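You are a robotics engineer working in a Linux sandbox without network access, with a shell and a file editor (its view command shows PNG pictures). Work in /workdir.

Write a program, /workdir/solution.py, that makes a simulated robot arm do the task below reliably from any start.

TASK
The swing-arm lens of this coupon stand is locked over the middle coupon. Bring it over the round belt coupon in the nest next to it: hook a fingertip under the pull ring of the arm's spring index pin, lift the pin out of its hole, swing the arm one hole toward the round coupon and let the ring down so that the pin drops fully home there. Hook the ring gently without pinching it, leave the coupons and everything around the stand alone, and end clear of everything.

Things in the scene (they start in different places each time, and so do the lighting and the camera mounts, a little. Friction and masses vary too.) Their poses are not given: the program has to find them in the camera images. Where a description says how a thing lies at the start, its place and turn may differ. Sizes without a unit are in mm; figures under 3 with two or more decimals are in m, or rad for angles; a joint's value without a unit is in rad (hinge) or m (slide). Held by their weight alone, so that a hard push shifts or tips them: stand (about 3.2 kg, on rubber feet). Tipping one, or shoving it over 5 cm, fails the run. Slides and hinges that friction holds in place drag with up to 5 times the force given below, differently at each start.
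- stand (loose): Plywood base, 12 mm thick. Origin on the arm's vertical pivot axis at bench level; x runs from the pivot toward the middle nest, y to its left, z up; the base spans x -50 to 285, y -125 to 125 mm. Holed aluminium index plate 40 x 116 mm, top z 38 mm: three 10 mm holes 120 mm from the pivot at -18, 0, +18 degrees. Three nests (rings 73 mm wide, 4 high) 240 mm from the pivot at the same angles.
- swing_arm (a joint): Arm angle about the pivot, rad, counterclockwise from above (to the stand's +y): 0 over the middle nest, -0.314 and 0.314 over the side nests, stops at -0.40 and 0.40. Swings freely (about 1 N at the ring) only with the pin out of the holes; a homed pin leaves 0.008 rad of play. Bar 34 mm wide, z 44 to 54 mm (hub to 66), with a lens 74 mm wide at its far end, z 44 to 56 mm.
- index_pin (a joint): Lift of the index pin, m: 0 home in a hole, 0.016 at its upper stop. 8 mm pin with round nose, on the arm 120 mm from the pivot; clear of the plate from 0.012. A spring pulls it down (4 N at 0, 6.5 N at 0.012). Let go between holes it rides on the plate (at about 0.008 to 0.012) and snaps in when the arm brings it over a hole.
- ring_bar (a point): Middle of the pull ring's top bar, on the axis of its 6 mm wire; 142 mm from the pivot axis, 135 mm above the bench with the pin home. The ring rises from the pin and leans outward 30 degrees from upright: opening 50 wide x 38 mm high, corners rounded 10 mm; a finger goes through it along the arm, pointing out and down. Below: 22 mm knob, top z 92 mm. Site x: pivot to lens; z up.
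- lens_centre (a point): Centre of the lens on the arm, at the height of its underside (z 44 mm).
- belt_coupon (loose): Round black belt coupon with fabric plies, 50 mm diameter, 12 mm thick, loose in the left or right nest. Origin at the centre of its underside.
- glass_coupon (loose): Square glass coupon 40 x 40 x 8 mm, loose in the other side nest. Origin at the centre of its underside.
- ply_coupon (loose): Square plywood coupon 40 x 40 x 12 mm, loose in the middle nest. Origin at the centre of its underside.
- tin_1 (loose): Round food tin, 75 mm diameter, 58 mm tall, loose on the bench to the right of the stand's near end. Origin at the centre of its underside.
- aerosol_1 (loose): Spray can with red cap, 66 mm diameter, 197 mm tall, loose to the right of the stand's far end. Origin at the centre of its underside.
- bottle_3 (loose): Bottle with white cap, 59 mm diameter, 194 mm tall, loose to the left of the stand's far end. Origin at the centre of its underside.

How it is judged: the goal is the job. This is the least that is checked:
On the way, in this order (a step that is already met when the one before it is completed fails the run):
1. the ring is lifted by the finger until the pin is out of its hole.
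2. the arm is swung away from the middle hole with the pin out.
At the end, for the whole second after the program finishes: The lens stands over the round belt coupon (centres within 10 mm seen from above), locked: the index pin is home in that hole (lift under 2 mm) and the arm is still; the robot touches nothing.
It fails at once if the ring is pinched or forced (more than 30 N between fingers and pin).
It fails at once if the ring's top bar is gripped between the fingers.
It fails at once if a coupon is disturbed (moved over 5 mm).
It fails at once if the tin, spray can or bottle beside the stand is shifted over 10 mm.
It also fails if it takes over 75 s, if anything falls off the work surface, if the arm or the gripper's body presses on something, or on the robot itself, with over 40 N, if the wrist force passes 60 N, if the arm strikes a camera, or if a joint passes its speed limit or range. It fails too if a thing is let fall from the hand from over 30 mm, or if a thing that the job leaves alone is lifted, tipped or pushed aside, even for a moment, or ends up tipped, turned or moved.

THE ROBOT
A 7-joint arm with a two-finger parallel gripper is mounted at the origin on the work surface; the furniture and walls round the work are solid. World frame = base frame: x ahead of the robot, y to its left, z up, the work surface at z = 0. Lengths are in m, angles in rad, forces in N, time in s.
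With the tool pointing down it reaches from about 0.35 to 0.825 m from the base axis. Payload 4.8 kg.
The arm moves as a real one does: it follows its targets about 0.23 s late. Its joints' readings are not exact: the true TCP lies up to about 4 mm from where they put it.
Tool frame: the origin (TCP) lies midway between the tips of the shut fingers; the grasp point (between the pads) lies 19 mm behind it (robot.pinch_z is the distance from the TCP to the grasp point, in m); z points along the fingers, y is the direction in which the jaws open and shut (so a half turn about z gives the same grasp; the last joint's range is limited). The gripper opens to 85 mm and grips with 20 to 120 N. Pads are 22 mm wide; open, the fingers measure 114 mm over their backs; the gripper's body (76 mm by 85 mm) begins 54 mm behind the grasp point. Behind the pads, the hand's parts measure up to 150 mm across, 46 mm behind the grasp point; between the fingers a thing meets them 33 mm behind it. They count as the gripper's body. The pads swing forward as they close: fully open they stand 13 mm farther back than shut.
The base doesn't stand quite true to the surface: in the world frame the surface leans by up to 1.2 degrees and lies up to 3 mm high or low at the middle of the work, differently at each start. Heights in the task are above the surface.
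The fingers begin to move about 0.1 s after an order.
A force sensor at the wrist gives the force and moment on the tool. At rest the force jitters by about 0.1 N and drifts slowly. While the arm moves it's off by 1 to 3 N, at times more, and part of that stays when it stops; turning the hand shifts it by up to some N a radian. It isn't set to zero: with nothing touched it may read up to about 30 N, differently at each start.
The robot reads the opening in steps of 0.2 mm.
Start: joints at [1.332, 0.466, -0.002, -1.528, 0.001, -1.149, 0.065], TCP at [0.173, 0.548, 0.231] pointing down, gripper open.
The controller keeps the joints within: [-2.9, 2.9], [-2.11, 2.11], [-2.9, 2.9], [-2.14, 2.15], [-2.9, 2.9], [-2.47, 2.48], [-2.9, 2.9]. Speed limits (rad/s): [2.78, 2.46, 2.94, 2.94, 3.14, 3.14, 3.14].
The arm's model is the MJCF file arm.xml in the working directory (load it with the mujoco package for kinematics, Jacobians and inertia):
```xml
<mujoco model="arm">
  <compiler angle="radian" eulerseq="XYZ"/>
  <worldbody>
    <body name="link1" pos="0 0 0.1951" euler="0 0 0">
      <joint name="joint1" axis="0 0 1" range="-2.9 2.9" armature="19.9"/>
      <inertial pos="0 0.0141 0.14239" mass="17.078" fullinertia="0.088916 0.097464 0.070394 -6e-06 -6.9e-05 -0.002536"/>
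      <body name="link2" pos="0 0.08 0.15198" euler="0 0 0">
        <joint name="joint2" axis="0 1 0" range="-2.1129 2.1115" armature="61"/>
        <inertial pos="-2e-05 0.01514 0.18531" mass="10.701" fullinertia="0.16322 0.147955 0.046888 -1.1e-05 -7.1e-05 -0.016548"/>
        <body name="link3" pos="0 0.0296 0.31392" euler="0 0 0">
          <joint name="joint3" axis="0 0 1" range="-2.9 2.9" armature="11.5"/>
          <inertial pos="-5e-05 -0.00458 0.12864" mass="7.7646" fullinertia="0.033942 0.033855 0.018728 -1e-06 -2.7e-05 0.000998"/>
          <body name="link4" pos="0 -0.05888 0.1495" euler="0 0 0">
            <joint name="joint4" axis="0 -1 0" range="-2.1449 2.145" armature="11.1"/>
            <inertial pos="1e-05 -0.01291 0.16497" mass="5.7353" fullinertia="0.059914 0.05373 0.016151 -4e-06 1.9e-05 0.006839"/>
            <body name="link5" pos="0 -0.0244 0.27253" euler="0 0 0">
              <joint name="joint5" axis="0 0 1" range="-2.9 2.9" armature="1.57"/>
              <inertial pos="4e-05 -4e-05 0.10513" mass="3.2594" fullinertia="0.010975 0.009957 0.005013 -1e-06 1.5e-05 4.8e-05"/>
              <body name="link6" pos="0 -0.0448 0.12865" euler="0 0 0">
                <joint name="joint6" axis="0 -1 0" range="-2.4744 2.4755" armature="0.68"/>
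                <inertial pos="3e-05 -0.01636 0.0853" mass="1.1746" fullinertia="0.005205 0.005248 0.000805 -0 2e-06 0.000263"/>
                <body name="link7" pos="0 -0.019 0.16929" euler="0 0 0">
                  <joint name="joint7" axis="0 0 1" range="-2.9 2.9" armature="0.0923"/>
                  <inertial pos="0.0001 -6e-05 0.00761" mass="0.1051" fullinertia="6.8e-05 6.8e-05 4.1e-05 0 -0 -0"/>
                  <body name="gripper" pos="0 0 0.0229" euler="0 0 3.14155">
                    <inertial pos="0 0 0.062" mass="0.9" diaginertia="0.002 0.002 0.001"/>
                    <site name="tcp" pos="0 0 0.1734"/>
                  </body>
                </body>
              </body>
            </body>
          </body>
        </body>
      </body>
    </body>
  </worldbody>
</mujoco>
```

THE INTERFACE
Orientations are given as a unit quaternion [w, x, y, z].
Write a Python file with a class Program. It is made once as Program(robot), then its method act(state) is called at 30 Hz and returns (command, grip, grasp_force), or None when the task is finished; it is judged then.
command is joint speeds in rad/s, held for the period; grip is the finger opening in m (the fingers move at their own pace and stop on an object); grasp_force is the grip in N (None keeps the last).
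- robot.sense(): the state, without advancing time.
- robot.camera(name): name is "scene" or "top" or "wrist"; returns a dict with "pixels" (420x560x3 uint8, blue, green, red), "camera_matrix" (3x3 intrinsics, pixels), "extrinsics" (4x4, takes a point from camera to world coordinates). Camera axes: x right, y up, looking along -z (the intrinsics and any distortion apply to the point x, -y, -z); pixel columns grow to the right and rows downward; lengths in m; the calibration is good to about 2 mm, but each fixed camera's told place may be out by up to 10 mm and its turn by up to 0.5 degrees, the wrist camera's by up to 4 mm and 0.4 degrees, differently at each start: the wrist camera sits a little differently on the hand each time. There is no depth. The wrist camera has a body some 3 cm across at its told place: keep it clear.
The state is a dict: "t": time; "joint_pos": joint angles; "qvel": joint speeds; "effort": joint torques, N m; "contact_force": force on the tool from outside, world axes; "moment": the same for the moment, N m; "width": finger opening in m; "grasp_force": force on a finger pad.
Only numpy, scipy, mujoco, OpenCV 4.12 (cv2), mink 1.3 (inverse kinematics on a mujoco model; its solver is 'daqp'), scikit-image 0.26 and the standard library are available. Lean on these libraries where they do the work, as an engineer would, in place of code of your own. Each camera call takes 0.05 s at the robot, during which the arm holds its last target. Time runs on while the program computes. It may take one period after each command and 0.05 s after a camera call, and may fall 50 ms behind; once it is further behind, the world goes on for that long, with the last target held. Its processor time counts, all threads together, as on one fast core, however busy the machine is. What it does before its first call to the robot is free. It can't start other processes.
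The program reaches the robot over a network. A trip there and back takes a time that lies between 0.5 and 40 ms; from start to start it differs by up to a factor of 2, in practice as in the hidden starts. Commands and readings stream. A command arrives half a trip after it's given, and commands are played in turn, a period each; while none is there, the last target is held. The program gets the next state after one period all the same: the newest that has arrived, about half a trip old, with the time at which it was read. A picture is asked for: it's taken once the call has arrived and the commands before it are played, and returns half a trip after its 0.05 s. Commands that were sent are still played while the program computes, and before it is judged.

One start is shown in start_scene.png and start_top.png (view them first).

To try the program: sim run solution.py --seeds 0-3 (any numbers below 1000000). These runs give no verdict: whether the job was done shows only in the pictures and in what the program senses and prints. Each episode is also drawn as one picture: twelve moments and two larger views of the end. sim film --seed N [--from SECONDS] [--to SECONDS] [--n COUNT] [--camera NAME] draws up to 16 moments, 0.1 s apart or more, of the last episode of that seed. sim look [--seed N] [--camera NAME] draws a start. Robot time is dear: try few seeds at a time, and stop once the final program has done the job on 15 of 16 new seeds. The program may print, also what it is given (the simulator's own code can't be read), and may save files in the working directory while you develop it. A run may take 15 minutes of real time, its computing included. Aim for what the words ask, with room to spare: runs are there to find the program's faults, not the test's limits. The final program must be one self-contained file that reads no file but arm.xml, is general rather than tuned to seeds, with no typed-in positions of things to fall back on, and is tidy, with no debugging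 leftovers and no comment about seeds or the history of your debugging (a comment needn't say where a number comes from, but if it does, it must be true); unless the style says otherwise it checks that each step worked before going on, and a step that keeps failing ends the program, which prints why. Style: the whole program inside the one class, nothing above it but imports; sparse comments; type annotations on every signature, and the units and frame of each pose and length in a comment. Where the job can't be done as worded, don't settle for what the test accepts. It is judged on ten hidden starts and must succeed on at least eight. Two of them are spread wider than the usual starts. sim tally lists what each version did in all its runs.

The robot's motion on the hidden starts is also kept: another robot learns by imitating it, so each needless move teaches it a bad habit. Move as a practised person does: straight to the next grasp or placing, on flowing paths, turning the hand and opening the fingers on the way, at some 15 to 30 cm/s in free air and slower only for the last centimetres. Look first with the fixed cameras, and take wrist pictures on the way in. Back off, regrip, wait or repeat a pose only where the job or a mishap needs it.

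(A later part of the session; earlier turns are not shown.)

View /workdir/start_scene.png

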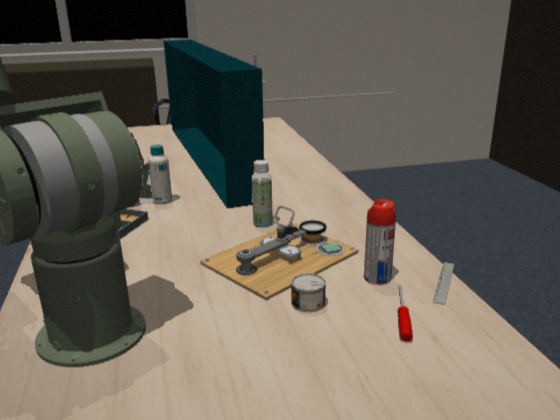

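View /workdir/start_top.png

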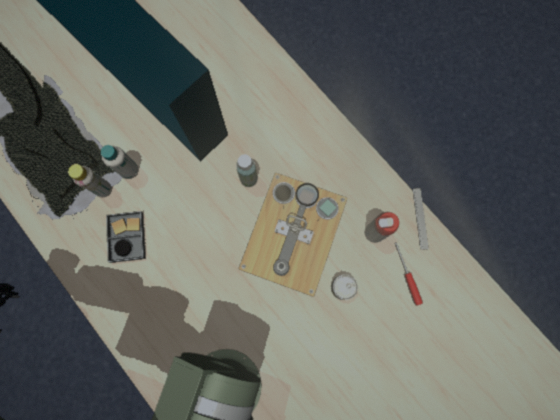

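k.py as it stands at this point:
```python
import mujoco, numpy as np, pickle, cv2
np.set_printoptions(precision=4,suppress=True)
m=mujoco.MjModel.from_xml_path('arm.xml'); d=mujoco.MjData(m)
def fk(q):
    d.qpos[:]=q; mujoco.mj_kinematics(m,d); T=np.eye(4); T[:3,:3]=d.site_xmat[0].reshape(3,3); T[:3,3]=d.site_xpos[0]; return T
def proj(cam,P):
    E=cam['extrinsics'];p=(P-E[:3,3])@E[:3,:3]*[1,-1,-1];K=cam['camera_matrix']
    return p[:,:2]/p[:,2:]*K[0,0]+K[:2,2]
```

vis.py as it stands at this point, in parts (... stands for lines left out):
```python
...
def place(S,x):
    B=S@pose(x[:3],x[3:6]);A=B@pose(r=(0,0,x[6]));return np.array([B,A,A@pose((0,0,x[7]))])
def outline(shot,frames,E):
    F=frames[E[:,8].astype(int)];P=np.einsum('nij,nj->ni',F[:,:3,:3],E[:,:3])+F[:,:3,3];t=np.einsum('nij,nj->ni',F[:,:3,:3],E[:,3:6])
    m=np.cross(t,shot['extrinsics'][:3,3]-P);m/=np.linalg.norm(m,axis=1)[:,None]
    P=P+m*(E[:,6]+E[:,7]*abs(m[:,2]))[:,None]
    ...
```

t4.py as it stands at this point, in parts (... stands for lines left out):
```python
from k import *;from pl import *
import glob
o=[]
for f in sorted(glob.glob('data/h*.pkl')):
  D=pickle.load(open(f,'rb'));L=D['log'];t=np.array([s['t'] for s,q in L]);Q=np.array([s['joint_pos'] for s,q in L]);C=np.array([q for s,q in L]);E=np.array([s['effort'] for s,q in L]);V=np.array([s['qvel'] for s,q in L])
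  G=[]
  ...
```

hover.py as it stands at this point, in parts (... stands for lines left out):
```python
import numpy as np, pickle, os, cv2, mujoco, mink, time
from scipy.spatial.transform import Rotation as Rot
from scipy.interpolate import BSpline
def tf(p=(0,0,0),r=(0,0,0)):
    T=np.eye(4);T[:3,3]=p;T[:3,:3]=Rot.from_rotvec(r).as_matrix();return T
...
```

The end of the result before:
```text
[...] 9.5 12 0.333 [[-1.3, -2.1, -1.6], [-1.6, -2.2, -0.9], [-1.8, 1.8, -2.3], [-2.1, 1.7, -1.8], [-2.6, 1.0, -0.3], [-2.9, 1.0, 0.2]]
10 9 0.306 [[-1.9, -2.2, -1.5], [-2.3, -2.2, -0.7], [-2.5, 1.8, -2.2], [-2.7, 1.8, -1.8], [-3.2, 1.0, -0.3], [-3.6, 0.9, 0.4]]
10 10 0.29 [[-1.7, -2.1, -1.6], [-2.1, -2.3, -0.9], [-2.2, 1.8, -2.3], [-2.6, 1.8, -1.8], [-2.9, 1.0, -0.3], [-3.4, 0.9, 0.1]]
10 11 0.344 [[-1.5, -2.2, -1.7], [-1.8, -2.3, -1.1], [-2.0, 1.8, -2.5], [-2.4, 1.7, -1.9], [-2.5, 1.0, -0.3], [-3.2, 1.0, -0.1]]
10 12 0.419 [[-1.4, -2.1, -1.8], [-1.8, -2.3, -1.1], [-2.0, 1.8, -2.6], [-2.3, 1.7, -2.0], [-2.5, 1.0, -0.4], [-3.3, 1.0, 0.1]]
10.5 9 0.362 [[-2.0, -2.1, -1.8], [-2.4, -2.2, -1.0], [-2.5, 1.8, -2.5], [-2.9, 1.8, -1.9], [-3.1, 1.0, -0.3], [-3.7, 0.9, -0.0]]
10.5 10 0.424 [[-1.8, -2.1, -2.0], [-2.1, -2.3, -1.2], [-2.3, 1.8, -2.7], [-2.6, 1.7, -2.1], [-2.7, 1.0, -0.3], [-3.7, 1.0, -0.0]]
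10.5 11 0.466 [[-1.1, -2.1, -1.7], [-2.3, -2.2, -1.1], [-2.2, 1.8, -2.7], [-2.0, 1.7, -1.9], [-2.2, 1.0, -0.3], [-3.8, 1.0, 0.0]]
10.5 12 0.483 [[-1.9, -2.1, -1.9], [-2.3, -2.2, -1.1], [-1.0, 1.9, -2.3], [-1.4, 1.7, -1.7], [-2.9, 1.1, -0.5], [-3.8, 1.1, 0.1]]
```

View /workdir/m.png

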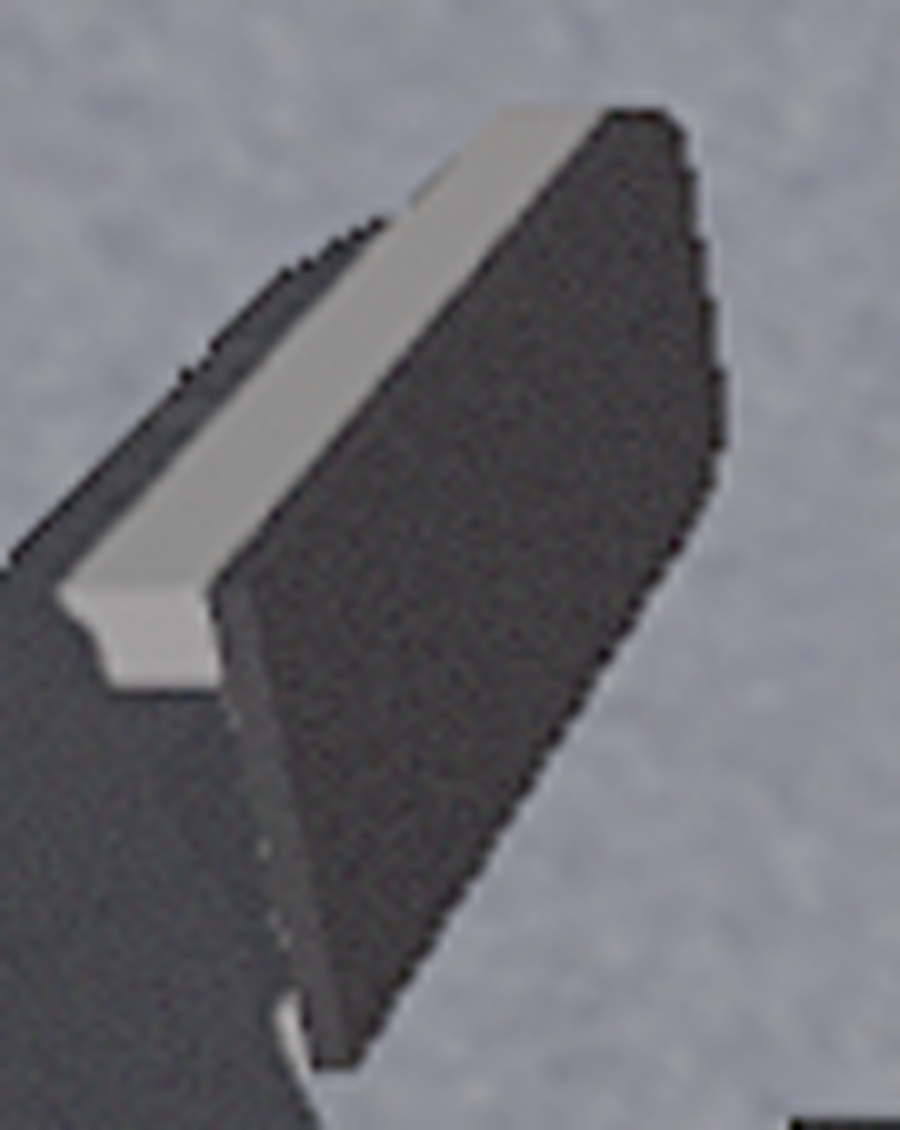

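```bash
cd /workdir; cat > solution.py <<'E'
from collections import deque
from collections.abc import Callable, Iterator
from typing import Any

import cv2
import mink
import mujoco
import numpy as np
from scipy.interpolate import BSpline
from scipy.optimize import least_squares
from scipy.spatial.transform import Rotation, Slerp


class Program:
    """Index the swing arm with the left fingertip of the open gripper as a hook.

    Units are m, rad, N and s unless marked. Poses are 4x4 matrices.
    Stand frame: origin on the pivot at bench level, x toward the middle nest, z up.
    Hook frame: tool axes, origin where the axis of the ring's top bar lies when hooked.
    A station (arc, rise, back) places the hook relative to the top bar's starting place:
    along its circle about the pivot, straight up, and backward along the finger.
    """

    PERIOD = 1 / 30
    OPENING = 0.085
    TRIES = 3

    RING_RADIUS, RING_HEIGHT = 0.142, 0.135  # m, top bar in the stand frame, pin home
    NEST_RADIUS = 0.240  # m from the pivot
    HOLE_STEP = np.radians(18)
    PIN_CLEAR, PIN_CARRY = 0.012, 0.0137  # m of pin lift

    HOOK = np.array([0.014, -0.0467, -0.0272])  # m, hook origin in the tool frame
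    FLATTEST = np.radians(45)  # finger below the horizontal
    GAP = 0.005  # m between finger and bar on the way in and out
    ENTRY, SEATED = 0.030, -0.002  # m of station back: before the ring, and through it
    SLIP = 0.0025  # m the finger is drawn back during a loaded move, so that it cannot wedge
    CRUISE_HEIGHT = 0.275  # m, hook in the stand frame, above the bottles

    TOUCH, BUMP, FIRM, TOO_HARD = 2.0, 7.0, 11.0, 18.0  # N

    POSTURE = np.array([0.0, 0.65, -0.6, -1.9, 1.7, -0.6, -1.8])  # rad, wrist turned for close reach
    ELBOW_RANGE = (-2.07, 0.0)  # rad
    SPEED_LIMIT = 0.7 * np.array([2.78, 2.46, 2.94, 2.94, 3.14, 3.14, 3.14])  # rad/s
    # Servo figures fitted to logged efforts: friction over stiffness (rad), integral rate (1/s),
    # and the steady gap between summed commands and readings (rad).
    FRICTION = np.array([3.6, 3.8, 3.0, 5.6, 4.7, 4.1, 1.8]) * 1e-3
    INTEGRAL_RATE = 4.0
    SERVO_OFFSET = np.array([0.0, -0.7, 0.0, 0.7, 0.0, 0.0, 0.0]) * 1e-3

    BASE, ARM, PIN = 0, 1, 2
    PLYWOOD, BRIGHT = 0, 1

    def __init__(self, robot: Any) -> None:
        cv2.setNumThreads(1)
        self.robot = robot
        model = mujoco.MjModel.from_xml_path("arm.xml")
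        model.site("tcp").pos += self.HOOK
        model.site("tcp").sameframe = 0
        model.joint("joint4").range = self.ELBOW_RANGE
        self.arm = mink.Configuration(model)
        # Pitch only rolls the finger round the bar, so it may give way to reach and posture.
        self.hook_task = mink.FrameTask("tcp", "site", 1.0, [0.3, 0.04, 0.3])
        self.posture_task = mink.PostureTask(model, 2e-3 * np.array([1, 1, 3, 1, 1, 1, 1]))
        self.limits = [mink.ConfigurationLimit(model)]

        self.templates = self.stand_templates()
        self.stand_edges = self.model_stand()
        self.pad_edges = self.model_pads()

        self.state: dict[str, Any] = {}
        self.forces: deque[np.ndarray] = deque(maxlen=6)
        self.force_zero = np.zeros(3)
        self.joints = self.sent = self.posture = np.zeros(7)
        self.heading, self.boost = np.zeros(7), np.zeros(7)
        self.stand = self.frame = np.eye(4)  # stand in the world: as last seen, and as steered by
        self.mount = self.mount_fix = np.eye(4)  # wrist camera in the hook frame, and its correction
        self.station = np.zeros(3)
        self.speed = self.pitch = self.target = 0.0
        self.script = self.run()

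    def act(self, state: dict[str, Any]) -> tuple[np.ndarray, float, None] | None:
        self.state = state
        self.forces.append(np.asarray(state["contact_force"]))
        try:
            next(self.script)
        except StopIteration:
            return None
        except RuntimeError as reason:
            print(f"Stopped: {reason}")
            return None
        return self.joint_speeds(), self.OPENING, None

    # The job

    def run(self) -> Iterator[None]:
        self.joints = np.array(self.state["joint_pos"])
        self.sent = self.joints + self.SERVO_OFFSET
        self.survey()
        self.calibrate_wrist_camera()
        yield from self.approach()
        yield from self.insert()
        try:
            yield from self.index_arm()
        except RuntimeError:
            yield from self.lower()
            yield from self.withdraw()
            raise
        yield from self.withdraw()
        if not self.locked(*self.inspect()[:2]):
            raise RuntimeError("the arm did not stay locked over the belt coupon")
        print("Done: the lens is locked over the belt coupon.")

    def approach(self) -> Iterator[None]:
        """Fly to the mouth of the ring, refining the stand's pose on the way down."""
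        posture = self.choose_posture()
        entry = self.hook_pose(self.clear_station(0.0, self.ENTRY))
        start = self.hook_in_world(self.joints)[:3, 3]
        above = self.apply(self.frame, np.r_[entry[:2, 3], self.CRUISE_HEIGHT])
        bend = (start + above) / 2  # m, world; pushed out so that the path goes round the base
        bend[:2] *= (np.hypot(*start[:2]) + np.hypot(*above[:2])) / 2 / np.hypot(*bend[:2])
        corners = self.apply(np.linalg.inv(self.frame), np.array([start, bend, above]))
        knot = max(0.5, 1 - 0.14 / np.linalg.norm(above - bend))
        path = BSpline([0, 0, 0, knot, 1, 1, 1], np.vstack([corners, entry[:3, 3]]), 2)

        due = [0.13, 0.03]  # m of path left at each picture
        search, misses = 0.04, 0
        for left in self.sweep(path, entry, posture, 0.28, 0.045):
            yield
            if due and left < due[0]:
                if self.locate(search):
                    due, search = due[1:], 0.008
                elif (misses := misses + 1) == self.TRIES:
                    raise RuntimeError("the wrist camera cannot make out the stand")
        self.station = self.clear_station(0.0, self.ENTRY)

    def insert(self) -> Iterator[None]:
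        """Slide the fingertip through the ring, under its top bar."""
        for _ in range(self.TRIES):
            self.zero_force()
            for _ in self.glide(self.clear_station(0.0, self.SEATED), 0.05):
                yield
                if np.linalg.norm(self.load()) > self.BUMP:
                    break
            else:
                return
            self.speed = 0.0
            yield from self.glide(self.clear_station(0.0, self.ENTRY), 0.05)
            yield from self.hold(0.3)
            self.locate(0.02)
        raise RuntimeError("the finger keeps bumping into the ring")

    def index_arm(self) -> Iterator[None]:
        """Lift, swing and let down until the pin is home in the target hole."""
        for _ in range(self.TRIES):
            yield from self.lift()
            yield from self.swing()
            yield from self.lower()
            angle, lift, _ = self.inspect()
            if self.locked(angle, lift):
                return
            yield from self.glide(self.clear_station(angle * self.RING_RADIUS, self.SEATED), 0.03)
        raise RuntimeError("the pin does not drop into the target hole")

    def lift(self) -> Iterator[None]:
        yield from self.hold(0.1)
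        self.zero_force()
        for _ in self.glide(np.array([self.station[0], 0.016, self.station[2]]), 0.018):
            yield
            if self.load()[2] > self.TOUCH:
                break
        else:
            raise RuntimeError("the finger finds no ring to lift")
        self.touch = self.measured_station()[1]
        goal = np.array([self.station[0], self.touch + self.PIN_CARRY, self.station[2] + self.SLIP])
        yield from self.carry(goal, 0.02)
        for _ in self.hold(0.6):
            if self.measured_station()[1] - self.touch > self.PIN_CLEAR:
                return
            yield
        raise RuntimeError("the pin does not come out of its hole")

    def swing(self) -> Iterator[None]:
        arc = self.target * self.RING_RADIUS
        yield from self.carry(np.array([arc, self.station[1], self.station[2] + self.SLIP]), 0.04)
        for _ in range(self.TRIES):
            angle, _, hook_arc = self.inspect()
            arc = hook_arc + (self.target - angle) * self.RING_RADIUS
            step = abs(arc - self.station[0])
            if step > 0.03:
                break
            if step > 0.0004:
                yield from self.carry(np.r_[arc, self.station[1:]], 0.03)
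            if step < 0.004:
                return
        raise RuntimeError("the arm does not follow the finger")

    def lower(self) -> Iterator[None]:
        yield from self.glide(self.clear_station(self.station[0], self.station[2]), 0.03)
        for _ in self.hold(0.6):
            if self.load()[2] < self.TOUCH and self.measured_station()[1] < -0.003:
                return
            yield

    def withdraw(self) -> Iterator[None]:
        """Draw the finger out along itself and curve up, away from the ring."""
        out = np.r_[self.station[:2], 0.05]
        poses = [self.hook_pose(s) for s in (self.station, out, out + [0, 0.065, 0])]
        path = BSpline([0, 0, 0, 1, 1, 1], [pose[:3, 3] for pose in poses], 2)
        for _ in self.sweep(path, poses[-1], self.posture, 0.15, 0.0):
            yield
            if np.linalg.norm(self.load()) > self.FIRM:
                raise RuntimeError("the finger is caught on the way out")
        yield from self.hold(0.2)

    def locked(self, angle: float, lift: float) -> bool:
        return abs(angle - self.target) < 0.015 and lift < 0.004

    # Motion

    def choose_posture(self) -> np.ndarray:
        """Set the flattest pitch the elbow allows at both holes; return the joints at the entry."""
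        self.pitch = self.FLATTEST
        for arc in (self.target * self.RING_RADIUS, 0.0):
            entry = self.frame @ self.hook_pose(self.clear_station(arc, self.ENTRY))
            joints = self.solve(entry, self.POSTURE, self.POSTURE, 25)
            reached = self.hook_in_world(joints)
            if np.linalg.norm(reached[:3, 3] - entry[:3, 3]) > 0.003:
                raise RuntimeError("the ring is out of reach")
            self.pitch = max(self.pitch, np.arcsin(-reached[2, 2]))
        return joints

    def clear_station(self, arc: float, back: float) -> np.ndarray:
        """Station (m) with the finger just clear of the underside of the lowered bar."""
        return np.array([arc, -self.GAP / np.cos(self.pitch), back])

    def hook_pose(self, station: np.ndarray) -> np.ndarray:
        """Hook pose in the stand frame (m) at a station."""
        arc, rise, back = station
        return (self.pose(turn=(0, 0, arc / self.RING_RADIUS))
                @ self.pose((self.RING_RADIUS, 0, self.RING_HEIGHT + rise), (0, np.pi / 2 + self.pitch, 0))
                @ self.pose((0, 0, -back), (0, 0, np.pi)))

    def station_of(self, hook: np.ndarray) -> np.ndarray:
        """Station (m) of a hook pose in the world."""
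        x, y, z = self.apply(np.linalg.inv(self.frame), hook[:3, 3])
        back = (self.RING_RADIUS - np.hypot(x, y)) / np.cos(self.pitch)
        return np.array([np.arctan2(y, x) * self.RING_RADIUS, z - self.RING_HEIGHT - back * np.sin(self.pitch), back])

    def measured_station(self) -> np.ndarray:
        return self.station_of(self.hook_in_world(self.state["joint_pos"]))

    def sweep(self, path: BSpline, goal: np.ndarray, posture: np.ndarray,
              cruise: float, arrival: float) -> Iterator[float]:
        """Follow a path (m, stand frame), turning to the goal pose; yields the distance left."""
        points = path(np.linspace(0, 1, 200))
        along = np.r_[0, np.cumsum(np.linalg.norm(np.diff(points, axis=0), axis=1))]
        pose = np.linalg.inv(self.frame) @ self.hook_in_world(self.joints)
        turn = Slerp([0, 1], Rotation.from_matrix([pose[:3, :3], goal[:3, :3]]))
        postures = self.joints, posture
        done = 0.0
        while done < along[-1]:
            braking = np.sqrt(arrival ** 2 + 0.45 * (along[-1] - done))
            self.speed = min(self.speed + 0.6 * self.PERIOD, cruise, braking)
            done = min(done + self.speed * self.PERIOD, along[-1])
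            share = np.sin(np.pi / 2 * min(1.0, done / along[-1] / 0.95)) ** 2
            pose[:3, :3] = turn(share).as_matrix()
            pose[:3, 3] = [np.interp(done, along, axis) for axis in points.T]
            self.posture = postures[0] + share * (postures[1] - postures[0])
            self.steer(pose)
            yield along[-1] - done

    def glide(self, goal: np.ndarray, cruise: float) -> Iterator[None]:
        """Go straight to a station (m), which the caller may shift on the way."""
        while (left := np.linalg.norm(goal - self.station)) > 1e-6:
            self.speed = min(self.speed + 0.15 * self.PERIOD, cruise, np.sqrt(0.2 * left))
            self.station = self.station + (goal - self.station) * min(1.0, self.speed * self.PERIOD / left)
            self.steer(self.hook_pose(self.station))
            yield
        self.speed = 0.0

    def carry(self, goal: np.ndarray, cruise: float) -> Iterator[None]:
        """Glide with the ring on the finger, easing off if it meets its stop or wedges."""
        for _ in self.glide(goal, cruise):
            yield
            load = self.load()
            if np.linalg.norm(load) > self.TOO_HARD:
                raise RuntimeError("the ring resists")
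            excess = np.maximum([0.0, load[2] - self.FIRM, load[0] - self.BUMP], 0.0)
            relief = excess * [0.0, -0.001, 0.002] * self.PERIOD
            goal += relief
            self.station = self.station + relief

    def hold(self, seconds: float) -> Iterator[None]:
        for _ in range(round(seconds / self.PERIOD)):
            yield

    def steer(self, pose: np.ndarray) -> None:
        """Aim the joints at a hook pose in the stand frame, easing in any new estimate of that frame."""
        change = np.linalg.inv(self.frame) @ self.stand
        self.frame = self.frame @ self.pose(0.2 * change[:3, 3], 0.2 * Rotation.from_matrix(change[:3, :3]).as_rotvec())
        self.joints = self.solve(self.frame @ pose, self.joints, self.posture, 4)

    def solve(self, pose: np.ndarray, joints: np.ndarray, posture: np.ndarray, steps: int) -> np.ndarray:
        """Joints that put the hook at a world pose."""
        self.arm.update(joints)
        self.hook_task.set_target(mink.SE3.from_matrix(pose))
        self.posture_task.set_target(posture)
        for _ in range(steps):
            step = mink.solve_ik(self.arm, [self.hook_task, self.posture_task], 1.0, "daqp", 1e-5, limits=self.limits)
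            self.arm.integrate_inplace(step, 1.0)
        return self.arm.q.copy()

    def hook_in_world(self, joints: np.ndarray) -> np.ndarray:
        self.arm.update(joints)
        return self.arm.get_transform_frame_to_world("tcp", "site").as_matrix()

    def joint_speeds(self) -> np.ndarray:
        """Speeds toward the aimed joints, with a fading boost that frees a joint as it reverses."""
        step = self.joints - self.sent
        step /= max(1.0, np.max(np.abs(step) / self.PERIOD / self.SPEED_LIMIT))
        self.sent = self.sent + step
        heading = np.clip(self.heading + step / 3e-4, -1, 1)
        boost = self.boost * np.exp(-self.INTEGRAL_RATE * self.PERIOD) + self.FRICTION * (heading - self.heading)
        speeds = (step + boost - self.boost) / self.PERIOD
        self.heading, self.boost = heading, boost
        return speeds

    def zero_force(self) -> None:
        self.force_zero = np.mean(self.forces, axis=0)

    def load(self) -> np.ndarray:
        """Force of the finger on the ring (N): outward along the swing arm, to its left, up."""
        axes = self.frame @ self.pose(turn=(0, 0, self.station[0] / self.RING_RADIUS))
        return (self.force_zero - self.forces[-1]) @ axes[:3, :3]

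    # Vision

    def survey(self) -> None:
        """Find the stand and the belt coupon's side in the top camera."""
        shot = self.robot.camera("top")
        grid = np.mgrid[0.05:1.05:0.005, -0.7:0.7:0.005, 0.02:0.021].reshape(3, 200, -1)  # m, world
        grid = np.moveaxis(grid, 0, -1)
        pixels = self.project(shot, grid).astype(np.float32)
        plan = cv2.remap(self.channels(shot)[self.PLYWOOD], pixels, None, cv2.INTER_LINEAR)
        matches = [(*cv2.minMaxLoc(cv2.matchTemplate(plan, template, cv2.TM_CCOEFF_NORMED))[1::2], yaw)
                   for yaw, template in self.templates]
        score, (column, row), yaw = max(matches)
        if score < 0.5:
            raise RuntimeError("the top camera cannot make out the stand")
        half = len(self.templates[0][1]) // 2
        centre = grid[row + half, column + half] * [1, 1, 0]
        self.stand = self.frame = self.pose(centre, (0, 0, yaw)) @ self.pose((-0.1175, 0, 0))
        self.target = self.belt_angle(shot)

    def belt_angle(self, shot: dict[str, np.ndarray]) -> float:
        """Arm angle of the side nest whose coupon is black rather than green."""
        patch = self.grid(3, {0: (-0.01, 0.01, 7), 1: (-0.01, 0.01, 7)}) + [self.NEST_RADIUS, 0, 0.022]  # m, arm frame
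        greenness = {}
        for angle in (-self.HOLE_STEP, self.HOLE_STEP):
            pixels = self.project(shot, self.apply(self.stand @ self.pose(turn=(0, 0, angle)), patch))
            _, green, red = np.median(cv2.remap(shot["pixels"], pixels[None].astype(np.float32), None, cv2.INTER_LINEAR)[0], axis=0)
            greenness[angle] = green + 2 * (green - red)
        return min(greenness, key=greenness.get)

    def calibrate_wrist_camera(self) -> None:
        """Correct the camera's told place by where it sees the finger pads."""
        hook = self.hook_in_world(self.state["joint_pos"])
        for _ in range(self.TRIES):
            shot = self.robot.camera("wrist")
            search = self.grid(3, {axis: (-0.008, 0.008, 13) for axis in range(3)})
            shift, support = self.fit(shot, lambda x: (hook @ self.pose(x - self.HOOK))[None],
                                      self.pad_edges, np.full(3, 0.004), [search])
            if support > 0.5:
                self.mount = np.linalg.inv(hook) @ shot["extrinsics"]
                self.mount_fix = np.linalg.inv(self.mount) @ self.pose(-shift) @ self.mount
                self.mount = self.mount @ self.mount_fix
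                return
        raise RuntimeError("the wrist camera cannot make out the finger pads")

    def wrist_shot(self) -> dict[str, np.ndarray]:
        shot = self.robot.camera("wrist")
        return {**shot, "extrinsics": shot["extrinsics"] @ self.mount_fix}

    def locate(self, reach: float) -> bool:
        """Refine the pose of the locked stand, searching within reach (m) of the last estimate."""
        shot = self.wrist_shot()
        search = self.grid(8, {axis: (-reach, reach, int(reach / 0.00125) + 1) for axis in (0, 1)})
        spread = np.array([0.02, 0.02, 0.005, 0.015, 0.015, 0.05, 0.005, 0.0001])
        found, support = self.fit(shot, self.parts, self.stand_edges, spread, [search])
        if support < 0.4:
            return False
        self.stand = self.parts(found)[self.BASE]
        self.target = self.belt_angle(shot)
        return True

    def inspect(self) -> tuple[float, float, float]:
        """The arm's angle (rad), the pin's lift (m) and the hook's arc (m) at one instant."""
        for _ in range(self.TRIES):
            shot = self.wrist_shot()
            searches = [self.grid(8, {0: (-0.008, 0.008, 9), 1: (-0.008, 0.008, 9)}),
                        self.grid(8, {6: (-0.15, 0.15, 41), 7: (-0.008, 0.008, 9)})]
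            guess = np.r_[np.zeros(6), self.station[0] / self.RING_RADIUS, 0.008]
            spread = np.array([0.005, 0.005, 0.005, 0.01, 0.01, 0.02, 0.1, 0.02])
            found, support = self.fit(shot, lambda x: self.parts(guess + x), self.stand_edges, spread, searches)
            if support > 0.3:
                angle, lift = (guess + found)[6:]
                return angle, lift, self.station_of(shot["extrinsics"] @ np.linalg.inv(self.mount))[0]
        raise RuntimeError("the wrist camera cannot make out the swing arm")

    def parts(self, x: np.ndarray) -> np.ndarray:
        """World poses of base, arm and pin for (stand shift, stand turn, arm angle, pin lift)."""
        base = self.stand @ self.pose(x[:3], x[3:6])
        arm = base @ self.pose(turn=(0, 0, x[6]))
        return np.array([base, arm, arm @ self.pose((0, 0, x[7]))])

    def fit(self, shot: dict[str, np.ndarray], parts: Callable[[np.ndarray], np.ndarray], edges: np.ndarray,
            spread: np.ndarray, searches: list[np.ndarray]) -> tuple[np.ndarray, float]:
        """Fit model edges to a picture; returns the parameters and the share of edges matched."""
        height, width = shot["pixels"].shape[:2]
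        stacked = cv2.GaussianBlur(np.vstack(self.channels(shot)), (0, 0), 0.8)
        gradient = cv2.merge([cv2.Sobel(stacked, -1, *order, scale=1 / 8) for order in ((1, 0), (0, 1))])

        def linearise(x: np.ndarray) -> tuple[np.ndarray, np.ndarray, np.ndarray]:
            points, tangents = self.outline(shot, parts(x), edges)
            pixels = self.project(shot, points)
            normals = (self.project(shot, points + 1e-3 * tangents) - pixels)[:, ::-1] * [-1, 1]
            slopes = [(self.project(shot, self.outline(shot, parts(x + nudge), edges)[0]) - pixels) / 1e-4
                      for nudge in 1e-4 * np.eye(len(x))]
            return pixels, normals / np.linalg.norm(normals, axis=1, keepdims=True), np.stack(slopes, axis=1)

        def contrast(pixels: np.ndarray, normals: np.ndarray) -> np.ndarray:
            u, v = pixels[..., 0], pixels[..., 1]
            inside = (u > 3) & (u < width - 4) & (v > 3) & (v < height - 4)
            seen = cv2.remap(gradient, u.astype(np.float32), (v + height * edges[:, 9:]).astype(np.float32), cv2.INTER_LINEAR)
            return inside * (seen @ normals[:, :, None])[..., 0]

        x = np.zeros(len(spread))
        for steps in searches:
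            pixels, normals, slopes = linearise(x)
            x = x + steps[np.clip(contrast(pixels[:, None] + steps @ slopes, normals), 0, 0.15).sum(axis=0).argmax()]
        for reach in (5, 3, 2):  # px
            pixels, normals, slopes = linearise(x)
            offsets = np.linspace(-reach, reach, 41)
            profile = contrast(pixels[:, None] + offsets[:, None] * normals[:, None], normals)
            peaks = offsets[profile.argmax(axis=1)]
            found = (profile.max(axis=1) > 0.05) & (np.abs(peaks) < reach)
            matrix = np.vstack([(slopes @ normals[:, :, None])[found, :, 0], np.diag(0.3 / spread)])
            wanted = np.r_[peaks[found], -0.3 * x / spread]
            result = least_squares(lambda step: matrix @ step - wanted, np.zeros(len(x)), lambda _: matrix.copy(),
                                   loss="cauchy", f_scale=reach / 5, x_scale=spread, max_nfev=12)
            x = x + result.x
        return x, np.sum(np.abs(result.fun[:-len(x)]) < 0.8) / len(edges)

    @staticmethod
    def outline(shot: dict[str, np.ndarray], parts: np.ndarray, edges: np.ndarray) -> tuple[np.ndarray, np.ndarray]:
        """Points (m, world) and tangents of the edges' silhouettes as the camera sees them."""
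        poses = parts[edges[:, 8].astype(int)]
        points = np.einsum("nij,nj->ni", poses[:, :3, :3], edges[:, :3]) + poses[:, :3, 3]
        tangents = np.einsum("nij,nj->ni", poses[:, :3, :3], edges[:, 3:6])
        outward = np.cross(tangents, shot["extrinsics"][:3, 3] - points)
        outward /= np.linalg.norm(outward, axis=1, keepdims=True)
        return points + outward * (edges[:, 6:7] + edges[:, 7:8] * np.abs(outward[:, 2:])), tangents

    @staticmethod
    def channels(shot: dict[str, np.ndarray]) -> tuple[np.ndarray, np.ndarray]:
        """Plywood colour, which shadows hardly change, and log brightness."""
        blue, green, red = cv2.split(shot["pixels"].astype(np.float32))
        level = (blue + green + red) / 3 + 10
        return 2.5 * np.clip((np.minimum(green, red) - blue) / level, 0, 0.6), 0.6 * np.log(level)

    @staticmethod
    def project(shot: dict[str, np.ndarray], points: np.ndarray) -> np.ndarray:
        """Pixels of points (m, world)."""
        pose, matrix = shot["extrinsics"], shot["camera_matrix"]
        rays = (points - pose[:3, 3]) @ pose[:3, :3] * [1, -1, -1]
        return rays[..., :2] / rays[..., 2:] * np.diag(matrix)[:2] + matrix[:2, 2]

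    # Models

    def stand_templates(self) -> list[tuple[float, np.ndarray]]:
        """Plan views of the stand's plywood colour by yaw, 5 mm a cell, centred on the base."""
        cells = np.mgrid[-48:49, -48:49] * 0.005
        templates = []
        for yaw in np.radians(np.arange(-90, 91, 3)):
            spot = (cells[0] + 1j * cells[1]) * np.exp(-1j * yaw) + 0.1175  # m, stand frame, x + iy
            x, y = spot.real, np.abs(spot.imag)
            metal = (np.abs(x - 0.09) < 0.115) & (y < 0.017) | (np.abs(x - 0.117) < 0.02) & (y < 0.058)
            for angle in (-self.HOLE_STEP, 0, self.HOLE_STEP):
                metal |= np.abs(spot - self.NEST_RADIUS * np.exp(1j * angle)) < 0.0365
            base = (np.abs(x - 0.1175) < 0.1675) & (y < 0.125)
            templates.append((yaw, np.where(metal, -0.5, base).astype(np.float32)))
        return templates

    def model_stand(self) -> np.ndarray:
        """Edges of the stand, written in mm in the stand frame with the arm locked in the middle."""
        def circle(angle: float, z: float, radius: float, span: float = np.pi) -> np.ndarray:
            rim = 240 * np.exp(1j * angle) + radius * np.exp(1j * np.linspace(-span, span, 121))
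            return np.c_[rim.real, rim.imag, np.full(len(rim), z)]

        def wire(y: float, down: float) -> tuple[float, float, float]:
            return 142 - down / 2, y, 135 - down * 0.866

        edges = [
            self.edge([(30, 125, 12), (280, 125, 12)], 32, self.BASE, radius=0.6),
            self.edge([(285, 120, 12), (285, -120, 12)], 40, self.BASE, radius=0.6),
            self.edge([(280, -125, 12), (30, -125, 12)], 32, self.BASE, radius=0.6),
            self.edge([(137.2, -58, 35), (137.2, 58, 35), (97.2, 58, 35), (97.2, -58, 35), (137.2, -58, 35)],
                      48, self.BASE, radius=0.3, tall=3),
            self.edge(circle(-self.HOLE_STEP, 15.2, 34.1), 40, self.BASE, radius=2),
            self.edge(circle(self.HOLE_STEP, 15.2, 34.1), 40, self.BASE, radius=2),
            self.edge(circle(0, 51.4, 33.65, 2.7), 40, self.ARM, self.BRIGHT, radius=3, tall=3.3),
            self.edge(circle(0, 53.5, 34.65)[::-1], 40, self.ARM, self.BRIGHT, radius=3, tall=1.9),
            self.edge([(150, -7.9, 50.2), (195, -7.9, 50.2)], 10, self.ARM, radius=2, tall=1.1),
            self.edge([(195, 7.9, 50.2), (150, 7.9, 50.2)], 10, self.ARM, radius=2, tall=1.1),
            self.edge([(50, -15, 49), (92, -15, 49)], 8, self.ARM, radius=2, tall=2.5),
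            self.edge([(92, 15, 49), (50, 15, 49)], 8, self.ARM, radius=2, tall=2.5),
        ]
        for ends in ([wire(-15, 0), wire(15, 0)], [wire(28, 13), wire(28, 31)], [wire(-28, 13), wire(-28, 31)]):
            edges += [self.edge(line, 8, self.PIN, radius=3) for line in (ends, ends[::-1])]
        return np.vstack(edges)

    def model_pads(self) -> np.ndarray:
        """Edges of the open pads' black faces, written in mm in the tool frame."""
        edges = []
        for side in (1, -1):
            face = side * 42.7
            for line in ([(-10, face, -40), (-10, face, -16)], [(-8, face, -13.2), (8, face, -13.2)],
                         [(9.8, face + side * 0.4, -13.2), (9.8, face + side * 2.4, -13.2)]):
                edges.append(self.edge(line[::-side], 10, self.BASE, self.BRIGHT))
        return np.vstack(edges)

    @staticmethod
    def edge(line: Any, count: int, part: int, channel: int = PLYWOOD,
             radius: float = 0.0, tall: float = 0.0) -> np.ndarray:
        """Sample a polyline (mm) that has the channel's higher values on its right.

        It is the core of a section rounded by radius and drawn out up and down by tall (mm).
        Rows: point (m), tangent, radius (m), tall (m), part, channel.
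        """
        line = np.asarray(line, float)
        along = np.r_[0, np.cumsum(np.linalg.norm(np.diff(line, axis=0), axis=1))]
        curve = make_interp_spline(along, line, k=1)
        places = (np.arange(count) + 0.5) / count * along[-1]
        return np.c_[curve(places) / 1000, curve(places, 1), np.tile([radius / 1000, tall / 1000, part, channel], (count, 1))]

    @staticmethod
    def grid(size: int, spans: dict[int, tuple[float, float, int]]) -> np.ndarray:
        """All vectors of a size that run through (first, last, count) along the given axes."""
        axes = [np.linspace(*spans.get(axis, (0, 0, 1))) for axis in range(size)]
        return np.stack(np.meshgrid(*axes), axis=-1).reshape(-1, size)

    @staticmethod
    def pose(shift: Any = (0, 0, 0), turn: Any = (0, 0, 0)) -> np.ndarray:
        """Pose from a shift (m) and a rotation vector (rad)."""
        matrix = np.eye(4)
        matrix[:3, :3], matrix[:3, 3] = cv2.Rodrigues(np.array(turn, float))[0], shift
        return matrix

    @staticmethod
    def apply(pose: np.ndarray, points: np.ndarray) -> np.ndarray:
        return points @ pose[:3, :3].T + pose[:3, 3]
E
sed -i 's/^from scipy.interpolate import BSpline/from scipy.interpolate import BSpline, make_interp_spline/' solution.py
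cat > t9.py <<'E'
from k import *
from solution import Program,Rotation
import glob,time
class R:
    def camera(s,n): return s.d[n]
class P(Program):
    def fit(s,*a):
        t=time.process_time();r=super().fit(*a);s.last=r;s.tm=time.process_time()-t;return r
for f in sorted(glob.glob('data/h*.pkl')):
  D=pickle.load(open(f,'rb'));r=R();p=P(r);r.d=dict(top=D['top'],wrist=D['pics'][0][0]);p.state=D['pics'][0][1]
  t=time.process_time();p.survey();print('survey',time.process_time()-t,p.stand[:2,3],p.target);p.calibrate_wrist_camera();print(p.last,p.tm);S0=p.stand
  t=time.process_time();print(p.choose_posture(),np.degrees(p.pitch),time.process_time()-t)
  for i in range(1,7):
    r.d['wrist']=D['pics'][i][0];p.stand=S0;ok=p.locate(.04);print(i,ok,round(p.last[1],2),round(p.tm,3),(p.stand@[.142,0,.135,1])[:3]*1e3,np.degrees(Rotation.from_matrix(p.stand[:3,:3]).as_rotvec()).round(2),round(p.target,2),end=' ')
    p.station=np.array([.008,0,0]);print(np.array(p.inspect()[:2])*1e3,round(p.tm,3))
E
python t9.py
```

```bash
cd /workdir; cat > mock.py <<'E'
"""Private mock-up: identified servo + guessed stand; vision replaced by truth + noise."""
import mujoco,numpy as np,sys,importlib
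from collections import deque
from scipy.spatial.transform import Rotation
import solution
np.set_printoptions(precision=3,suppress=True,linewidth=200)
KP=np.array([5850,7960,4620,3890,1578,1394,398.]);KD=np.array([505,650,215,190,38,27,2.5]);FR=[21,30,14,22,7.5,5.7,.72]
def build(piv,yaw,mu,drag):
    x=open('arm.xml').read()
    for i,f in enumerate(FR): x=x.replace(f'name="joint{i+1}"',f'name="joint{i+1}" frictionloss="{f}" solreffriction="0.004 1" solimpfriction="0.999 0.9999 0.001"')
    x=x.replace('<compiler','<option timestep="0.001" cone="elliptic" impratio="10" integrator="implicitfast"/><compiler')
    x=x.replace('<site name="tcp" pos="0 0 0.1734"/>',f'<site name="tcp" pos="0 0 0.1734"/>'+''.join(f'<geom name="pad{s}" type="box" size=".011 .004 .01875" pos="0 {s*.0467} {.1734-.0132-.01875}" friction="{mu}" priority="1" solref="0.004 1" solimp=".95 .99 .001" contype="1" conaffinity="0"/>' for s in(1,-1)))
    pts=[]
    for cy,cd,a0 in((15,13,0),(15,31,90),(-15,31,180),(-15,13,270)):
        for a in np.radians(a0+np.array([0,30,60,90])): y=cy+13*np.sin(a);dn=cd-13*np.cos(a);pts.append(np.array([142-dn/2,y,135-dn*.866])/1e3)
    ring=''.join(f'<geom type="capsule" size=".003" fromto="{" ".join(map(str,np.r_[pts[i-1],pts[i]]))}" contype="0" conaffinity="1" mass=".002"/>' for i in range(16))
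    plate=''
    for h in(-.31416,0,.31416):
        for a in np.arange(12)*np.pi/6: plate+=f'<geom type="box" size=".006 .003 .003" pos="{.12*np.cos(h)+.011*np.cos(a)} {.12*np.sin(h)+.011*np.sin(a)} .035" euler="0 0 {a}" contype="0" conaffinity="2" friction=".2" solref="0.004 1"/>'
    for h in(-.157,.157): plate+=f'<geom type="box" size=".02 .008 .003" pos="{.12*np.cos(h)} {.12*np.sin(h)} .035" euler="0 0 {h}" contype="0" conaffinity="2" friction=".2" solref="0.004 1"/>'
    x=x.replace('</worldbody>',f'''<body name="stand" pos="{piv[0]} {piv[1]} 0" euler="0 0 {yaw}">{plate}<body><joint name="sw" axis="0 0 1" range="-.4 .4" frictionloss="{drag*.142}" damping=".02" solreffriction="0.004 1" solimpfriction="0.99 0.999 0.001"/><inertial pos=".12 0 .05" mass=".3" diaginertia=".002 .002 .002"/>
    <body><joint name="pin" type="slide" axis="0 0 1" range="0 .016" stiffness="208" springref="-.0165" damping="3" armature=".1" solreflimit="0.004 1"/>{ring}<geom type="cylinder" size=".011 .005" pos=".12 0 .087" contype="0" conaffinity="1" mass=".01"/><geom type="capsule" size=".004" fromto=".12 0 .03 .12 0 .06" contype="2" conaffinity="0" mass=".01" friction=".2" solref="0.004 1"/></body></body></body></worldbody>''')
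    return mujoco.MjModel.from_xml_string(x)
def episode(piv,yaw,side,mu=.8,drag=2,err=(0,0,0),seed=0,bias=(),cls=None):
    rng=np.random.default_rng(seed);m=build(piv,yaw,mu,drag);d=mujoco.MjData(m);q0=np.array([1.3324,0.4662,-0.0015,-1.5282,0.0009,-1.1487,0.0646]);d.qpos[:7]=q0;mujoco.mj_forward(m,d)
    W=dict(tgt=q0+[0,-.0007,0,.0007,0,0,0],I=np.zeros(7));W['a']=W['tgt'].copy();W['b']=W['tgt'].copy();buf=deque([W['tgt'].copy()]*55,55);log=[];bias=list(bias)
    def force():
        F=np.zeros(3);f=np.zeros(6)
        for i,c in enumerate(d.contact):
            for k,g in enumerate(c.geom):
                if m.geom(g).name.startswith('pad'): mujoco.mj_contactForce(m,d,i,f);F+=(2*k-1)*f[:3]@c.frame.reshape(3,3)
        return F
    def run(v,T):
        for _ in range(round(T*1000)):
            W['tgt']=W['tgt']+v*T/round(T*1000);buf.append(W['tgt']);W['a']+=(buf[0]-W['a'])*.001/.091;vb=(W['a']-W['b'])/.091;W['b']+=vb*.001
            e=W['b']-d.qpos[:7];W['I']+=4*KP*e*.001;d.qfrc_applied[:7]=d.qfrc_bias[:7]+KP*e+W['I']+KD*(vb-d.qvel[:7]);mujoco.mj_step(m,d)
    S=solution.Program.pose((*piv,0),(0,0,yaw))
    class P(cls or solution.Program):
        def stand_templates(s): return []
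        def survey(s): s.stand=s.frame=S@s.pose((.012,-.015,0),(0,0,.02));s.target=side*s.HOLE_STEP
        def calibrate_wrist_camera(s): pass
        def locate(s,r): run(np.zeros(7),.07);s.stand=S@s.pose(err);return True
        def inspect(s):
            run(np.zeros(7),.035);r=d.qpos[7]+rng.normal()*.001+(bias.pop(0) if bias else 0),d.qpos[8]+rng.normal()*5e-4,s.station_of(s.hook_in_world(d.qpos[:7].copy()))[0];run(np.zeros(7),.035);return r
    p=P(None)
    while d.time<60:
        F=force();c=p.act(dict(t=d.time,joint_pos=d.qpos[:7].copy(),qvel=d.qvel[:7].copy(),contact_force=F+rng.normal(size=3)*(.25+1.*min(1,np.abs(d.qvel[:7]).max())),width=.085))
        if c is None:break
        g=p.script;ph=[]
        while g is not None and hasattr(g,'gi_yieldfrom'): ph.append(g.__name__);g=g.gi_yieldfrom
        log.append(dict(t=d.time,F=-F@S[:3,:3],sw=d.qpos[7],pin=d.qpos[8],q=d.qpos[:7].copy(),v=d.qvel[:7].copy(),st=p.station.copy(),ms=p.measured_station(),ph=ph,hook=np.linalg.inv(S)@p.hook_in_world(d.qpos[:7].copy())));run(c[0],1/30)
    A=lambda k:np.array([l[k] for l in log]);sw=np.array(['swing' in l['ph'] for l in log])
    print(piv,yaw,side,'mu',mu,'drag',drag,'pitch',round(np.degrees(p.pitch)),'T',round(d.time,1),'end',d.qpos[7:9],'Fmax',np.linalg.norm(A('F'),axis=1).max().round(1),'pin in swing',(A('pin')[sw].min()*1e3).round(1) if sw.any() else None,(A('pin').max()*1e3).round(1),'vmax',abs(A('v')).max().round(2),'q4',A('q')[:,3].min().round(2))
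    return log
if __name__=='__main__':
    from pl import *
    o=[]
    for a in(((.43,-.12),-.3,1,.8,2),((.40,-.1),.27,-1,.8,4),((.38,-.12),-.3,-1,1.2,1)):
        L=episode(*a);L=[l for l in L if l['t']>3.5];A=lambda k:np.array([l[k] for l in L]);t=A('t')
        o.append(np.vstack([plot(t,A('F'),'F'),plot(t,np.c_[A('pin')*1e3,np.clip(A('ms')[:,1:]*1e3,-12,20),np.clip(A('st')[:,1:]*1e3,-12,20)],'pin, rise, back'),plot(t,np.c_[A('sw')*142,A('ms')[:,0]*1e3].clip(-60,60),'arc'),plot(t,A('v').clip(-.4,.4),'v')]))
    cv2.imwrite('m.png',np.hstack(o))
E
time python mock.py
```

View /workdir/m.png

```text
survey 0.1020361030000001 [ 0.3915 -0.1004] 0.3141592653589793
(array([-0.0016, -0.0021, -0.0016]), np.float64(0.95)) 0.020525549999999892
[-0.124   0.6779 -0.6492 -2.07    1.7647 -0.9282 -2.3243] 45.68703831887046 0.009174283000000116
1 True 0.64 0.062 [538.7567 -72.5175 135.8713] [ 0.63  1.36 15.45] 0.31 [4.4111 0.5243] 0.038
2 True 0.71 0.048 [538.7384 -72.2201 134.807 ] [ 0.44  1.   15.41] 0.31 [4.0655 0.8901] 0.037
3 True 0.78 0.049 [539.5164 -72.8971 135.1805] [ 0.82  1.11 15.43] 0.31 [ 5.6754 10.1456] 0.024
4 True 0.84 0.029 [540.5324 -71.8071 135.3833] [ 0.47  0.99 15.44] 0.31 [ 5.1083 -1.4499] 0.022
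5 True 0.86 0.031 [541.8423 -72.2478 136.6918] [ 0.36  0.88 15.47] 0.31 [4.6602 1.3765] 0.025
6 True 0.84 0.033 [541.4886 -72.0591 136.4137] [ 0.36  0.98 15.48] 0.31 [5.0789 1.2291] 0.023
survey 0.05632699200000002 [ 0.4283 -0.1237] -0.3141592653589793
(array([-0.0022,  0.0018, -0.0022]), np.float64(1.0)) 0.01588440000000002
[ 0.0068  0.6311 -0.6716 -2.07    2.0186 -0.4945 -1.9951] 48.93731921934088 0.004994637999999885
1 True 0.59 0.045 [ 555.9708 -167.4474  136.4116] [  1.47   0.58 -16.53] -0.31 [0.4917 0.1825] 0.024
2 True 0.81 0.033 [ 556.5899 -166.9258  137.3588] [  1.44   0.51 -16.67] -0.31 [0.9711 1.2307] 0.024
3 True 0.79 0.033 [ 556.5297 -167.5641  137.2345] [  1.61   0.23 -16.54] -0.31 [1.9427 2.8232] 0.026
4 True 0.8 0.033 [ 557.8681 -166.7429  138.0866] [  1.2    0.19 -16.47] -0.31 [1.2386 2.2246] 0.021
5 True 0.78 0.03 [ 558.8413 -167.5634  139.2853] [  1.22   0.04 -16.43] -0.31 [1.436  0.2868] 0.023
6 True 0.78 0.03 [ 558.6044 -167.2718  139.1053] [  1.24   0.14 -16.39] -0.31 [1.2752 0.8822] 0.023
survey 0.05705405900000038 [ 0.4465 -0.1396] -0.3141592653589793
(array([-0.003 ,  0.001 , -0.0002]), np.float64(0.75)) 0.013312349000000001
[-0.0703  0.6575 -0.6343 -2.0404  2.0462 -0.5627 -2.0895] 46.72622653396388 0.004230909999999977
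1 True 0.6 0.043 [ 571.9964 -179.3221  134.9173] [  1.02   0.1  -14.56] -0.31 [-6.1357  1.2309] 0.025
2 True 0.76 0.032 [ 572.6551 -179.7021  135.4836] [  1.3    0.03 -14.46] -0.31 [-5.5798  0.5432] 0.022
3 True 0.78 0.042 [ 573.2272 -179.9197  134.8622] [  1.41  -0.19 -14.42] -0.31 [-3.5946  6.9567] 0.023
4 True 0.79 0.029 [ 574.9251 -178.4098  134.5355] [  1.09  -0.22 -14.38] -0.31 [-4.5663  7.8332] 0.022
5 True 0.78 0.03 [ 576.4258 -178.6537  136.009 ] [  1.14  -0.27 -14.39] -0.31 [-3.7279 -0.7312] 0.023
6 True 0.77 0.03 [ 576.0386 -177.968   136.0854] [  1.04  -0.2  -14.32] -0.31 [-4.472   1.1848] 0.023
```

```text
Done: the lens is locked over the belt coupon.
(0.43, -0.12) -0.3 1 mu 0.8 drag 2 pitch 46 T 10.5 end [ 0.312 -0.   ] Fmax 22.0 pin in swing 13.3 15.2 vmax 2.01 q4 -2.07
Done: the lens is locked over the belt coupon.
(0.4, -0.1) 0.27 -1 mu 0.8 drag 4 pitch 46 T 10.5 end [-0.312 -0.   ] Fmax 21.2 pin in swing 11.7 16.1 vmax 1.66 q4 -2.07
Stopped: the ring resists
(0.38, -0.12) -0.3 -1 mu 1.2 drag 1 pitch 53 T 8.8 end [-0.008 -0.   ] Fmax 30.0 pin in swing 12.4 13.1 vmax 1.96 q4 -2.07

real	0m3.439s
user	0m3.960s
sys	0m0.064s
```

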